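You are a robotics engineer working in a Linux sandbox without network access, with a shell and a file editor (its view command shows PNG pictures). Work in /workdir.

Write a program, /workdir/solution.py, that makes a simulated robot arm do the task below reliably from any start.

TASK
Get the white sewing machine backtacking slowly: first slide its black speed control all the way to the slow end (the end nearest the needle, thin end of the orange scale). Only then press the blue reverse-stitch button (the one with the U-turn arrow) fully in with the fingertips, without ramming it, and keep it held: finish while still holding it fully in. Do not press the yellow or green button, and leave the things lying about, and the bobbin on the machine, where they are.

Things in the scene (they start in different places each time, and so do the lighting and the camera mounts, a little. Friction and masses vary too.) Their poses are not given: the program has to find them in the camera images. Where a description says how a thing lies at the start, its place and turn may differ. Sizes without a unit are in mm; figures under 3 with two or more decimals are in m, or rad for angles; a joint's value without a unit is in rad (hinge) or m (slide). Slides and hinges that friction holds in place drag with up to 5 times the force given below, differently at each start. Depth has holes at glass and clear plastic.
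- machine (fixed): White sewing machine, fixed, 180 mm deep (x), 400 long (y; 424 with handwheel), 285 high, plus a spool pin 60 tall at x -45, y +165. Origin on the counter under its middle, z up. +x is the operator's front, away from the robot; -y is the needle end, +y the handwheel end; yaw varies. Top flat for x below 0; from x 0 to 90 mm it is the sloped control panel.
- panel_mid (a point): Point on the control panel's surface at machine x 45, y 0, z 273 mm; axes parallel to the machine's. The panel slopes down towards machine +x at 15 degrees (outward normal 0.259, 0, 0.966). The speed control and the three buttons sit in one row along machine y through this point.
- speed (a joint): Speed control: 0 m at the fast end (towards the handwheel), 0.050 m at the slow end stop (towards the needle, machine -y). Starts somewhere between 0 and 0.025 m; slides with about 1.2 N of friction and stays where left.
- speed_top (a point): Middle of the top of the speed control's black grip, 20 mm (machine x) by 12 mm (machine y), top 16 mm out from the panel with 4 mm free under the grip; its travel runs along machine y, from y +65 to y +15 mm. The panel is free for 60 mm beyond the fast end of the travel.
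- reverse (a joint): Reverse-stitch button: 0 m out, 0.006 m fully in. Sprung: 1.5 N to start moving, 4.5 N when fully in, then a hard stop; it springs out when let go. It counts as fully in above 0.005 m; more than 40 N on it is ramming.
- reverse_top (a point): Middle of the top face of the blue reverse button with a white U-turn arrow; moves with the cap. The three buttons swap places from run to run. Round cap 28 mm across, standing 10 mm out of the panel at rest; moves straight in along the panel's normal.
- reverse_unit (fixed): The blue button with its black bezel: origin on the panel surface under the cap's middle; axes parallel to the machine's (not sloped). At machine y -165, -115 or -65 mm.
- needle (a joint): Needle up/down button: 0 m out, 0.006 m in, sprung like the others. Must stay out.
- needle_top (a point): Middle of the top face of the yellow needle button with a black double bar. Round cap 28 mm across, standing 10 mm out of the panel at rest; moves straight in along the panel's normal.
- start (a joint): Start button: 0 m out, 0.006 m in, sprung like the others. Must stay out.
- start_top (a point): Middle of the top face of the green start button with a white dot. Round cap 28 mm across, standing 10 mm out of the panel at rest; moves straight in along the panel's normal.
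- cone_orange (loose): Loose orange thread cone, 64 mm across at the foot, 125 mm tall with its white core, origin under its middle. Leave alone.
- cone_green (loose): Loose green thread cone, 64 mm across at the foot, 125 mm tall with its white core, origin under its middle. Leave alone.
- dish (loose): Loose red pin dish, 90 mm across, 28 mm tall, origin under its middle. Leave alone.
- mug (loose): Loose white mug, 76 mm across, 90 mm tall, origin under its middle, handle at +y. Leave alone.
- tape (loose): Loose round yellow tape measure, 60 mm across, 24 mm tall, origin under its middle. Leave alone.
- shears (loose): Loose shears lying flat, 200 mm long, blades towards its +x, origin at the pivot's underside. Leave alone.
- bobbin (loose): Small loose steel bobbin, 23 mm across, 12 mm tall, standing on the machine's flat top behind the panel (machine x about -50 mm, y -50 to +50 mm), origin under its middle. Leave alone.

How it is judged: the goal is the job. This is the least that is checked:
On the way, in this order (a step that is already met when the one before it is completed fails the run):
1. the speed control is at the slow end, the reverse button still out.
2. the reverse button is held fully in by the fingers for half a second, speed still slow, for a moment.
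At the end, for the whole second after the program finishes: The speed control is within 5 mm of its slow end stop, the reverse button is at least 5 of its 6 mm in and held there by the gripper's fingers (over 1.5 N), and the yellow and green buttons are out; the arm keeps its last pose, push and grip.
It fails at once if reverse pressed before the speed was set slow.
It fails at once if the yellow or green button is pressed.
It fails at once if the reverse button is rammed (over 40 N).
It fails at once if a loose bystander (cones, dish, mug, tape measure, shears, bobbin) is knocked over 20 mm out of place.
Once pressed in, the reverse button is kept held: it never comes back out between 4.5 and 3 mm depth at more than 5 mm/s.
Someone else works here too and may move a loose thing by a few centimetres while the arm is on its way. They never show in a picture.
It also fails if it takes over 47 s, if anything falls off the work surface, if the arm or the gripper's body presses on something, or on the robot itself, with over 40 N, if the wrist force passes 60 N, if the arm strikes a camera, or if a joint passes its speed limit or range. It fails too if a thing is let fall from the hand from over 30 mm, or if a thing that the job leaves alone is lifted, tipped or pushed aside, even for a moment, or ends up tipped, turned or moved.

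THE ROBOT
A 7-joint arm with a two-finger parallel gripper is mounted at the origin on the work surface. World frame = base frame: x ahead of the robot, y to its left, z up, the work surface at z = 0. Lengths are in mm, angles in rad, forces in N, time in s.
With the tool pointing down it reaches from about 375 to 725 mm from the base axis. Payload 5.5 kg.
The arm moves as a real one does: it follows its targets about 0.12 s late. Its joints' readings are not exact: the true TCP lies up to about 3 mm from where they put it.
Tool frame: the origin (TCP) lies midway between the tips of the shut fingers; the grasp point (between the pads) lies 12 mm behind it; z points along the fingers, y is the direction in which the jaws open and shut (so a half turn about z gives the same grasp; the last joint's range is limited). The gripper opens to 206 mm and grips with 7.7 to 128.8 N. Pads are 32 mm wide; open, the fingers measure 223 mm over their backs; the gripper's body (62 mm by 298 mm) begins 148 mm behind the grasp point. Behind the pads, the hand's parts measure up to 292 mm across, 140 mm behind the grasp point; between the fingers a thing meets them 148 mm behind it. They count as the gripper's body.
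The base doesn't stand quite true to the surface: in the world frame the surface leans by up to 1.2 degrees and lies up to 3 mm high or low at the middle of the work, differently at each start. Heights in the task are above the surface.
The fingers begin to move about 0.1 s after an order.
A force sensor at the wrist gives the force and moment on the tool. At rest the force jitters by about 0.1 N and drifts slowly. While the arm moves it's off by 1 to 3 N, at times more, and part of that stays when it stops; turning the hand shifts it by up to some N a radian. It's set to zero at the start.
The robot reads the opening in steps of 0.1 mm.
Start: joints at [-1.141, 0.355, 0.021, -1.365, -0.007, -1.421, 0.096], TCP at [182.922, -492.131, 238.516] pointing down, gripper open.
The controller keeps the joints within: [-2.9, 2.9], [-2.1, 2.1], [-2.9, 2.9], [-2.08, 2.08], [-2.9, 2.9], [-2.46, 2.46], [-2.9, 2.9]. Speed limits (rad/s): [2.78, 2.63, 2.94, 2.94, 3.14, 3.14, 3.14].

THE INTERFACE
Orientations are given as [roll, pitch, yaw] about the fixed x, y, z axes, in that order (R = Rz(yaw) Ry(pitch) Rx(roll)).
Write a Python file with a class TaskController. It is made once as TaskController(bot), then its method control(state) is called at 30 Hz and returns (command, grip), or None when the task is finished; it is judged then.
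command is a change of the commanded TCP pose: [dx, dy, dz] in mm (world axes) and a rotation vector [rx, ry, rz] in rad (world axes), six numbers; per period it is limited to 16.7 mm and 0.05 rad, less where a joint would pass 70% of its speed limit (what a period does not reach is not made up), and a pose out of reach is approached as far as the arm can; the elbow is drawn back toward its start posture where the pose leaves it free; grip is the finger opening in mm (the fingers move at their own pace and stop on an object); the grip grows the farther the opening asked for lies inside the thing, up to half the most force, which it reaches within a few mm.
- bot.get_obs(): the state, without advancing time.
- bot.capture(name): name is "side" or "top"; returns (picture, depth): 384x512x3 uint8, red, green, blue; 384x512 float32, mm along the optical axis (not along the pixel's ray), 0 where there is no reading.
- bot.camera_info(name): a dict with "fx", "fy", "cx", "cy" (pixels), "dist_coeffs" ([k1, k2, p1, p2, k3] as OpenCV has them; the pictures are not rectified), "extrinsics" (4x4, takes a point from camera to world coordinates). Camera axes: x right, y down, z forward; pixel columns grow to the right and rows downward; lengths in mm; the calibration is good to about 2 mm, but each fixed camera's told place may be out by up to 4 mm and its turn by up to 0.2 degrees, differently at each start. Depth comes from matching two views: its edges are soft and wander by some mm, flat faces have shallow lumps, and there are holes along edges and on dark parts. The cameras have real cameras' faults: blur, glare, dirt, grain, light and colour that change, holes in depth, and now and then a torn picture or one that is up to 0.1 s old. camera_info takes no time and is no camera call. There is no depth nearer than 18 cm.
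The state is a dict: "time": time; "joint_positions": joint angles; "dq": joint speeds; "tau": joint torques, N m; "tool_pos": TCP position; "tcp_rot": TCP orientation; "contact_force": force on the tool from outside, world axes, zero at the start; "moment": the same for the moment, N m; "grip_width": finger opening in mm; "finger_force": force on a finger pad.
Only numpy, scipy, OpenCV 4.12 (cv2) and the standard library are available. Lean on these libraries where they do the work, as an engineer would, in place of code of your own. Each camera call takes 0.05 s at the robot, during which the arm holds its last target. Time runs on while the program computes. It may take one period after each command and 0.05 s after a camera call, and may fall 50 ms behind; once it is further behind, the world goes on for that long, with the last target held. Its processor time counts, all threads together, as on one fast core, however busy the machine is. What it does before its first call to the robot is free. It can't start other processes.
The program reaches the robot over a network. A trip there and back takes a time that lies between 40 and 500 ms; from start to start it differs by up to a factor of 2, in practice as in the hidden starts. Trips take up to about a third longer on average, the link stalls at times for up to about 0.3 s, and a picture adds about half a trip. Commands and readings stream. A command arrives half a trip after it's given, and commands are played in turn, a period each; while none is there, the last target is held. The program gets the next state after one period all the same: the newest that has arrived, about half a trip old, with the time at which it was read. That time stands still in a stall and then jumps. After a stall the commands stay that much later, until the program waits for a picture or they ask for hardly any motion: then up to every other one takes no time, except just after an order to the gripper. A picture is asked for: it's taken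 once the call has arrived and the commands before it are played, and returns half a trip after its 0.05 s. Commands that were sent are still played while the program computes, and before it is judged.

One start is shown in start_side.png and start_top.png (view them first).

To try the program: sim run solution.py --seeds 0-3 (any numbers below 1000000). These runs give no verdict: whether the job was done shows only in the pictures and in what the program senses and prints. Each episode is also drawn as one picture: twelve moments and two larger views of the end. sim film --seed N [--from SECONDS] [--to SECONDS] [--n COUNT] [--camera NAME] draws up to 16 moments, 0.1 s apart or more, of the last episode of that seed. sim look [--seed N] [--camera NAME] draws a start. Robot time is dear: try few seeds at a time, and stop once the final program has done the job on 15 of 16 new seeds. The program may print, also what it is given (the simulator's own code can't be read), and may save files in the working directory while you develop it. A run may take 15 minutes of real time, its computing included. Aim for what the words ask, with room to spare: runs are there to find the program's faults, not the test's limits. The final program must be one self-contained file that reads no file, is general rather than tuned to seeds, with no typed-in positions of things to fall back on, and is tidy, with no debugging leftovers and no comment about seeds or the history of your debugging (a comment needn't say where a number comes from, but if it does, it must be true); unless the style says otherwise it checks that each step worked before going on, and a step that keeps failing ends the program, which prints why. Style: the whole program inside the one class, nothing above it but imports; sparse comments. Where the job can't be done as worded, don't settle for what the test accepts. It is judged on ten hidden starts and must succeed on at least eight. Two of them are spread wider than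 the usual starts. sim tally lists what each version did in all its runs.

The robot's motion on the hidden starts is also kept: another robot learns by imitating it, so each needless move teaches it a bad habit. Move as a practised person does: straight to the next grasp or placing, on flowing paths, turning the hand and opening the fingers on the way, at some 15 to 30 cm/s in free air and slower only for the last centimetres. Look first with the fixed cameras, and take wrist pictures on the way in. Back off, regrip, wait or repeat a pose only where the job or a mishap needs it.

View /workdir/start_side.png

View /workdir/start_top.png

```bash
cd /workdir; ls -la; sim --help; sim run --help; sim look --help; python3 -V; python3 -c "import matplotlib"
```

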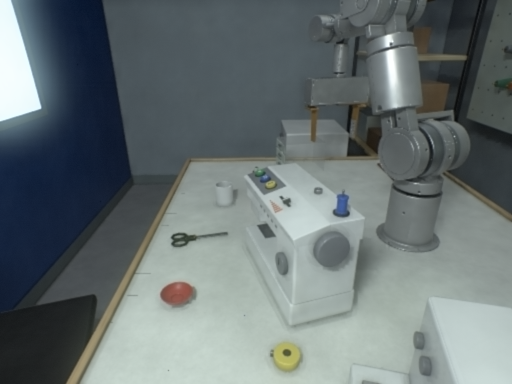

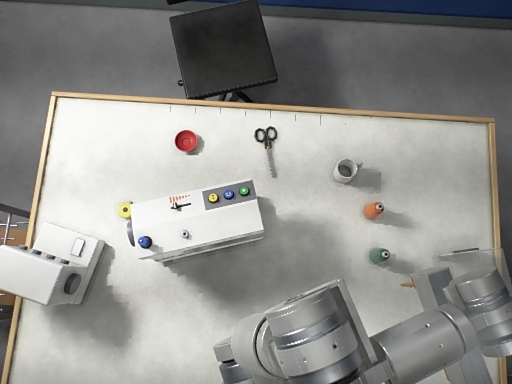

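```text
total 428
drwxr-xr-x  3 agent agent   4096 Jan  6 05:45 .
drwxr-xr-x 23 root  root    4096 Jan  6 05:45 ..
drwxr-xr-x  2 agent agent   4096 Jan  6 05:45 pics
-rw-r--r--  1 agent agent 195543 Jan  1  1970 start_side.png
-rw-r--r--  1 agent agent 228648 Jan  1  1970 start_top.png
usage: sim [-h] {run,look,film,tally} ...

positional arguments:
  {run,look,film,tally}

options:
  -h, --help            show this help message and exit
usage: sim run [-h] [--seeds SEEDS] [--film] program

positional arguments:
  program

options:
  -h, --help     show this help message and exit
  --seeds SEEDS
  --film
usage: sim look [-h] [--seed SEED] [--camera CAMERA]

options:
  -h, --help       show this help message and exit
  --seed SEED
  --camera CAMERA
Python 3.13.15
Traceback (most recent call last):
  File "<string>", line 1, in <module>
    import matplotlib
ModuleNotFoundError: No module named 'matplotlib'
```

```bash
cd /workdir; mkdir -p data; cat > probe.py <<'E'
import numpy as np, pickle, time, os
class TaskController:
    def __init__(s,bot):
        s.bot=bot
    def control(s,st):
        d={'st':st,'caps':[]}
        for n in ['top','side','top','side','top']:
            im,de=s.bot.capture(n)
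            d['caps'].append((n,im,de))
            print(n,s.bot.get_obs()['time'])
        d['info']={n:s.bot.camera_info(n) for n in ['top','side']}
        k=len(os.listdir('/workdir/data'))
        pickle.dump(d,open('/workdir/data/%d.pkl'%time.time_ns(),'wb'))
        print(st,d['info'])
        return None
E
time sim run probe.py --seeds 0-5; ls data pics; nproc
```

```text
seed 0: ran (2.92 s)
  peaks (forces smoothed over 0.04 s; joint_speed as a share of its limit): {'wrist_N': 0.1, 'joint_speed': 0.0}
  printed:
    top 0.225
    side 0.55
    top 0.875
    side 1.2083
    top 1.525
    {'time': 0.0, 'joint_positions': array([-1.14049918,  0.35516853,  0.02126473, -1.36592678, -0.00733257,
           -1.42151283,  0.09550696]), 'dq': array([-0.00166062, -0.00067375, -0.00150984,  0.00025508,  0.00060552,
            0.00243161,  0.00034535]), 'tau': array([-4.93280846e-01, -7.23254116e+01, -3.57907287e+00,  3.80218839e+01,
           -2.14833905e+00,  9.71613335e-02,  5.51584135e-02]), 'tool_pos': array([ 182.80806012, -491.73855927,  238.10536345]), 'tcp_rot': array([-3.14153843e+00,  9.47124336e-04, -1.21497074e+00]), 'contact_force': array([0., 0., 0.]), 'moment': array([-0.00301075, -0.00194746, -0.00452864]), 'finger_force': 0.0, 'grip_width': 205.653} {'top': {'fx': 427.624, 'fy': 427.624, 'cx': 255.5, 'cy': 191.5, 'dist_coeffs': array([0., 0., 0., 0., 0.]), 'extrinsics': array([[-2.00543418e-02, -9.77622990e-01,  2.09406575e-01,
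             2.55575567e+02],
           [-9.99712297e-01,  2.23644274e-02,  8.66929004e-03,
            -4.84654165e+00],
           [-1.31585554e-02, -2.09172471e-01, -9.77790228e-01,
             1.60935140e+03],
           [ 0.00000000e+00,  0.00000000e+00,  0.00000000e+00,
             1.00000000e+00]])}, 'side': {'fx': 340.928, 'fy': 340.928, 'cx': 255.5, 'cy': 191.5, 'dist_coeffs': array([-0.05,  0.06,  0.  ,  0.  ,  0.  ]), 'extrinsics': array([[-9.99646072e-01, -2.42262207e-02,  1.09918294e-02,
             5.51961730e+02],
           [-1.99393864e-02,  4.08781221e-01, -9.12414563e-01,
             1.05601578e+03],
           [ 1.76111031e-02, -9.12310804e-01, -4.09119598e-01,
             6.50748761e+02],
           [ 0.00000000e+00,  0.00000000e+00,  0.00000000e+00,
             1.00000000e+00]])}}
seed 1: ran (2.43 s)
  peaks (forces smoothed over 0.04 s; joint_speed as a share of its limit): {'wrist_N': 0.05, 'joint_speed': 0.0}
  printed:
    top 0.1667
    side 0.4
    top 0.625
    side 0.85
    top 1.075
    {'time': 0.0, 'joint_positions': array([-1.14050904,  0.35517407,  0.02124926, -1.36593609, -0.00733574,
           -1.42150016,  0.09549821]), 'dq': array([-1.39910784e-03, -7.14618063e-05,  1.98862824e-03,  1.13527297e-03,
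            9.42219041e-04,  1.60611627e-03,  8.05310910e-04]), 'tau': array([ 8.62613268e-01, -7.26734495e+01, -2.97356181e+00,  2.89729567e+01,
           -1.95515051e+00,  9.24703163e-02,  5.40618690e-02]), 'tool_pos': array([ 182.7939721 , -491.74305403,  238.10004699]), 'tcp_rot': array([-3.14154699e+00,  9.48603592e-04, -1.21498583e+00]), 'contact_force': array([0., 0., 0.]), 'moment': array([ 0.00446891, -0.01022465,  0.00302507]), 'finger_force': 0.0, 'grip_width': 205.653} {'top': {'fx': 427.624, 'fy': 427.624, 'cx': 255.5, 'cy': 191.5, 'dist_coeffs': array([0., 0., 0., 0., 0.]), 'extrinsics': array([[-3.62549667e-02, -9.79472673e-01,  1.98289840e-01,
             2.66144093e+02],
           [-9.99328199e-01,  3.65977875e-02, -1.93695140e-03,
             2.43577024e+01],
           [-5.35977846e-03, -1.98226853e-01, -9.80141514e-01,
             1.63493386e+03],
           [ 0.00000000e+00,  0.00000000e+00,  0.00000000e+00,
             1.00000000e+00]])}, 'side': {'fx': 340.928, 'fy': 340.928, 'cx': 255.5, 'cy': 191.5, 'dist_coeffs': array([-0.05,  0.06,  0.  ,  0.  ,  0.  ]), 'extrinsics': array([[-9.99989795e-01,  4.31963391e-03,  1.32284813e-03,
             5.61677386e+02],
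           [ 5.47910641e-04,  4.06621197e-01, -9.13596684e-01,
             1.07878545e+03],
           [-4.48430131e-03, -9.13586637e-01, -4.06619415e-01,
             6.50445577e+02],
           [ 0.00000000e+00,  0.00000000e+00,  0.00000000e+00,
             1.00000000e+00]])}}
seed 2: ran (2.29 s)
  peaks (forces smoothed over 0.04 s; joint_speed as a share of its limit): {'wrist_N': 0.08, 'joint_speed': 0.0}
  printed:
    top 0.1417
    side 0.35
    top 0.55
    side 0.7417
    top 0.9417
    {'time': 0.0, 'joint_positions': array([-1.14048505,  0.35517297,  0.02126364, -1.36593309, -0.00733509,
           -1.4214977 ,  0.09550097]), 'dq': array([ 0.0010714 ,  0.00070173,  0.00077814, -0.0010769 ,  0.00080334,
            0.00048068,  0.00019324]), 'tau': array([-8.10409454e-01, -6.30007466e+01, -3.77672889e+00,  2.89599604e+01,
           -2.16444845e+00,  1.06801925e-01, -9.67453008e-03]), 'tool_pos': array([ 182.8148801 , -491.73964279,  238.10096849]), 'tcp_rot': array([-3.14154077e+00,  9.42506253e-04, -1.21495122e+00]), 'contact_force': array([0., 0., 0.]), 'moment': array([ 0.00112548,  0.00587169, -0.00319794]), 'finger_force': 0.0, 'grip_width': 205.653} {'top': {'fx': 427.624, 'fy': 427.624, 'cx': 255.5, 'cy': 191.5, 'dist_coeffs': array([0., 0., 0., 0., 0.]), 'extrinsics': array([[-8.08859303e-02, -9.73314062e-01,  2.14749164e-01,
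             2.42860483e+02],
           [-9.96663872e-01,  8.13355386e-02, -6.75700405e-03,
             1.73253581e+01],
           [-1.08900518e-02, -2.14579279e-01, -9.76645862e-01,
             1.63312533e+03],
           [ 0.00000000e+00,  0.00000000e+00,  0.00000000e+00,
             1.00000000e+00]])}, 'side': {'fx': 340.928, 'fy': 340.928, 'cx': 255.5, 'cy': 191.5, 'dist_coeffs': array([-0.05,  0.06,  0.  ,  0.  ,  0.  ]), 'extrinsics': array([[-9.99653811e-01, -1.34729327e-02,  2.25994966e-02,
             5.45007303e+02],
           [-2.61979490e-02,  4.30233995e-01, -9.02337175e-01,
             1.07047286e+03],
           [ 2.43405634e-03, -9.02616857e-01, -4.30438016e-01,
             6.87617581e+02],
           [ 0.00000000e+00,  0.00000000e+00,  0.00000000e+00,
             1.00000000e+00]])}}
seed 3: ran (2.33 s)
  peaks (forces smoothed over 0.04 s; joint_speed as a share of its limit): {'wrist_N': 0.06, 'joint_speed': 0.0}
  printed:
    top 0.1583
    side 0.35
    top 0.5667
    side 0.7667
    top 0.9833
    {'time': 0.0, 'joint_positions': array([-1.14048429,  0.35517672,  0.02126697, -1.36592995, -0.00732185,
           -1.4215002 ,  0.09550258]), 'dq': array([ 0.00016597,  0.00091162, -0.0002585 , -0.00080054,  0.00025842,
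           -0.00101568,  0.00032629]), 'tau': array([-1.48753286e+00, -7.35577464e+01, -4.23996613e+00,  2.87412245e+01,
           -2.23874236e+00,  4.04372271e-02,  6.69334031e-02]), 'tool_pos': array([ 182.82254749, -491.73648293,  238.09914661]), 'tcp_rot': array([-3.14152680e+00,  9.46937701e-04, -1.21495094e+00]), 'contact_force': array([0., 0., 0.]), 'moment': array([-0.00297425, -0.00413475, -0.00632275]), 'finger_force': 0.0, 'grip_width': 205.653} {'top': {'fx': 427.624, 'fy': 427.624, 'cx': 255.5, 'cy': 191.5, 'dist_coeffs': array([0., 0., 0., 0., 0.]), 'extrinsics': array([[ 2.30708772e-02, -9.77784163e-01,  2.08340742e-01,
             2.30567934e+02],
           [-9.99690058e-01, -2.06132176e-02,  1.39600577e-02,
             1.44913338e+01],
           [-9.35535025e-03, -2.08598239e-01, -9.77956672e-01,
             1.62532505e+03],
           [ 0.00000000e+00,  0.00000000e+00,  0.00000000e+00,
             1.00000000e+00]])}, 'side': {'fx': 340.928, 'fy': 340.928, 'cx': 255.5, 'cy': 191.5, 'dist_coeffs': array([-0.05,  0.06,  0.  ,  0.  ,  0.  ]), 'extrinsics': array([[-9.99764220e-01,  2.93014604e-03,  2.15155617e-02,
             5.18670989e+02],
           [-1.87598566e-02,  3.82424747e-01, -9.23796179e-01,
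             1.08146279e+03],
           [-1.09349410e-02, -9.23981995e-01, -3.82279609e-01,
             6.39447452e+02],
           [ 0.00000000e+00,  0.00000000e+00,  0.00000000e+00,
             1.00000000e+00]])}}
seed 4: ran (2.78 s)
  peaks (forces smoothed over 0.04 s; joint_speed as a share of its limit): {'wrist_N': 0.02, 'joint_speed': 0.0}
  printed:
    top 0.225
    side 0.5167
    top 0.8167
    side 1.1083
    top 1.4
    {'time': 0.0, 'joint_positions': array([-1.14050648,  0.35517629,  0.02125316, -1.3659277 , -0.00733415,
           -1.42150188,  0.09549286]), 'dq': array([-0.00049266, -0.00076035, -0.00094104,  0.00014133,  0.00060478,
           -0.00029669, -0.00026784]), 'tau': array([ 7.34478512e-01, -6.38369554e+01, -3.19994130e+00,  2.88649264e+01,
           -2.04253229e+00,  1.22570390e-01, -2.43487734e-02]), 'tool_pos': array([ 182.79940943, -491.74490634,  238.10162594]), 'tcp_rot': array([-3.14154360e+00,  9.44426712e-04, -1.21497456e+00]), 'contact_force': array([0., 0., 0.]), 'moment': array([ 0.01174398, -0.00843501,  0.01261169]), 'finger_force': 0.0, 'grip_width': 205.653} {'top': {'fx': 427.624, 'fy': 427.624, 'cx': 255.5, 'cy': 191.5, 'dist_coeffs': array([0., 0., 0., 0., 0.]), 'extrinsics': array([[ 7.42026640e-02, -9.75774159e-01,  2.05812427e-01,
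             2.60453140e+02],
           [-9.97231992e-01, -7.35821009e-02,  1.06784504e-02,
             1.63005600e+01],
           [ 4.72435485e-03, -2.06035106e-01, -9.78533196e-01,
             1.63858800e+03],
           [ 0.00000000e+00,  0.00000000e+00,  0.00000000e+00,
             1.00000000e+00]])}, 'side': {'fx': 340.928, 'fy': 340.928, 'cx': 255.5, 'cy': 191.5, 'dist_coeffs': array([-0.05,  0.06,  0.  ,  0.  ,  0.  ]), 'extrinsics': array([[-9.99544815e-01, -6.84830287e-03, -2.93813612e-02,
             5.74116429e+02],
           [ 2.39749496e-02,  4.10857391e-01, -9.11384335e-01,
             1.05284381e+03],
           [ 1.83129854e-02, -9.11673903e-01, -4.10506187e-01,
             6.65200242e+02],
           [ 0.00000000e+00,  0.00000000e+00,  0.00000000e+00,
             1.00000000e+00]])}}
seed 5: ran (2.98 s)
  peaks (forces smoothed over 0.04 s; joint_speed as a share of its limit): {'wrist_N': 0.07, 'joint_speed': 0.0}
  printed:
    top 0.2333
    side 0.5667
    top 0.9167
    side 1.25
    top 1.5917
    {'time': 0.0, 'joint_positions': array([-1.14048986,  0.35516633,  0.02125935, -1.36594197, -0.00732901,
           -1.42151056,  0.09549148]), 'dq': array([-8.46155498e-04, -1.49310670e-03,  4.22707311e-04, -7.98213313e-05,
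            7.17476153e-04, -2.02692913e-03, -1.03145851e-03]), 'tau': array([ -0.70695489, -62.67283378,  -3.59997717,  28.93022802,
            -2.1913127 ,   0.12793515,   0.0796361 ]), 'tool_pos': array([ 182.80838872, -491.73062107,  238.10106902]), 'tcp_rot': array([-3.14153783e+00,  9.57975371e-04, -1.21495141e+00]), 'contact_force': array([0., 0., 0.]), 'moment': array([-0.0009925 ,  0.00265661,  0.00425857]), 'finger_force': 0.0, 'grip_width': 205.653} {'top': {'fx': 427.624, 'fy': 427.624, 'cx': 255.5, 'cy': 191.5, 'dist_coeffs': array([0., 0., 0., 0., 0.]), 'extrinsics': array([[-8.54536289e-02, -9.74970604e-01,  2.05255933e-01,
             2.50427899e+02],
           [-9.96138699e-01,  8.77665545e-02,  2.17359816e-03,
             6.62725779e+00],
           [-2.01338003e-02, -2.04277636e-01, -9.78705920e-01,
             1.61933745e+03],
           [ 0.00000000e+00,  0.00000000e+00,  0.00000000e+00,
             1.00000000e+00]])}, 'side': {'fx': 340.928, 'fy': 340.928, 'cx': 255.5, 'cy': 191.5, 'dist_coeffs': array([-0.05,  0.06,  0.  ,  0.  ,  0.  ]), 'extrinsics': array([[-9.99683021e-01,  1.88251892e-02,  1.67173558e-02,
             5.34569607e+02],
           [-7.54830867e-03,  4.09350338e-01, -9.12346055e-01,
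             1.06432047e+03],
           [-2.40183424e-02, -9.12183048e-01, -4.09078485e-01,
             6.71817408e+02],
           [ 0.00000000e+00,  0.00000000e+00,  0.00000000e+00,
             1.00000000e+00]])}}
6 run
data:
1799214365455240941.pkl
1799214365734912677.pkl
1799214365978578304.pkl
1799214366346672635.pkl
1799214372509098574.pkl
1799214372853797147.pkl

pics:
4

real	0m14.742s
user	0m0.040s
sys	0m0.000s
```

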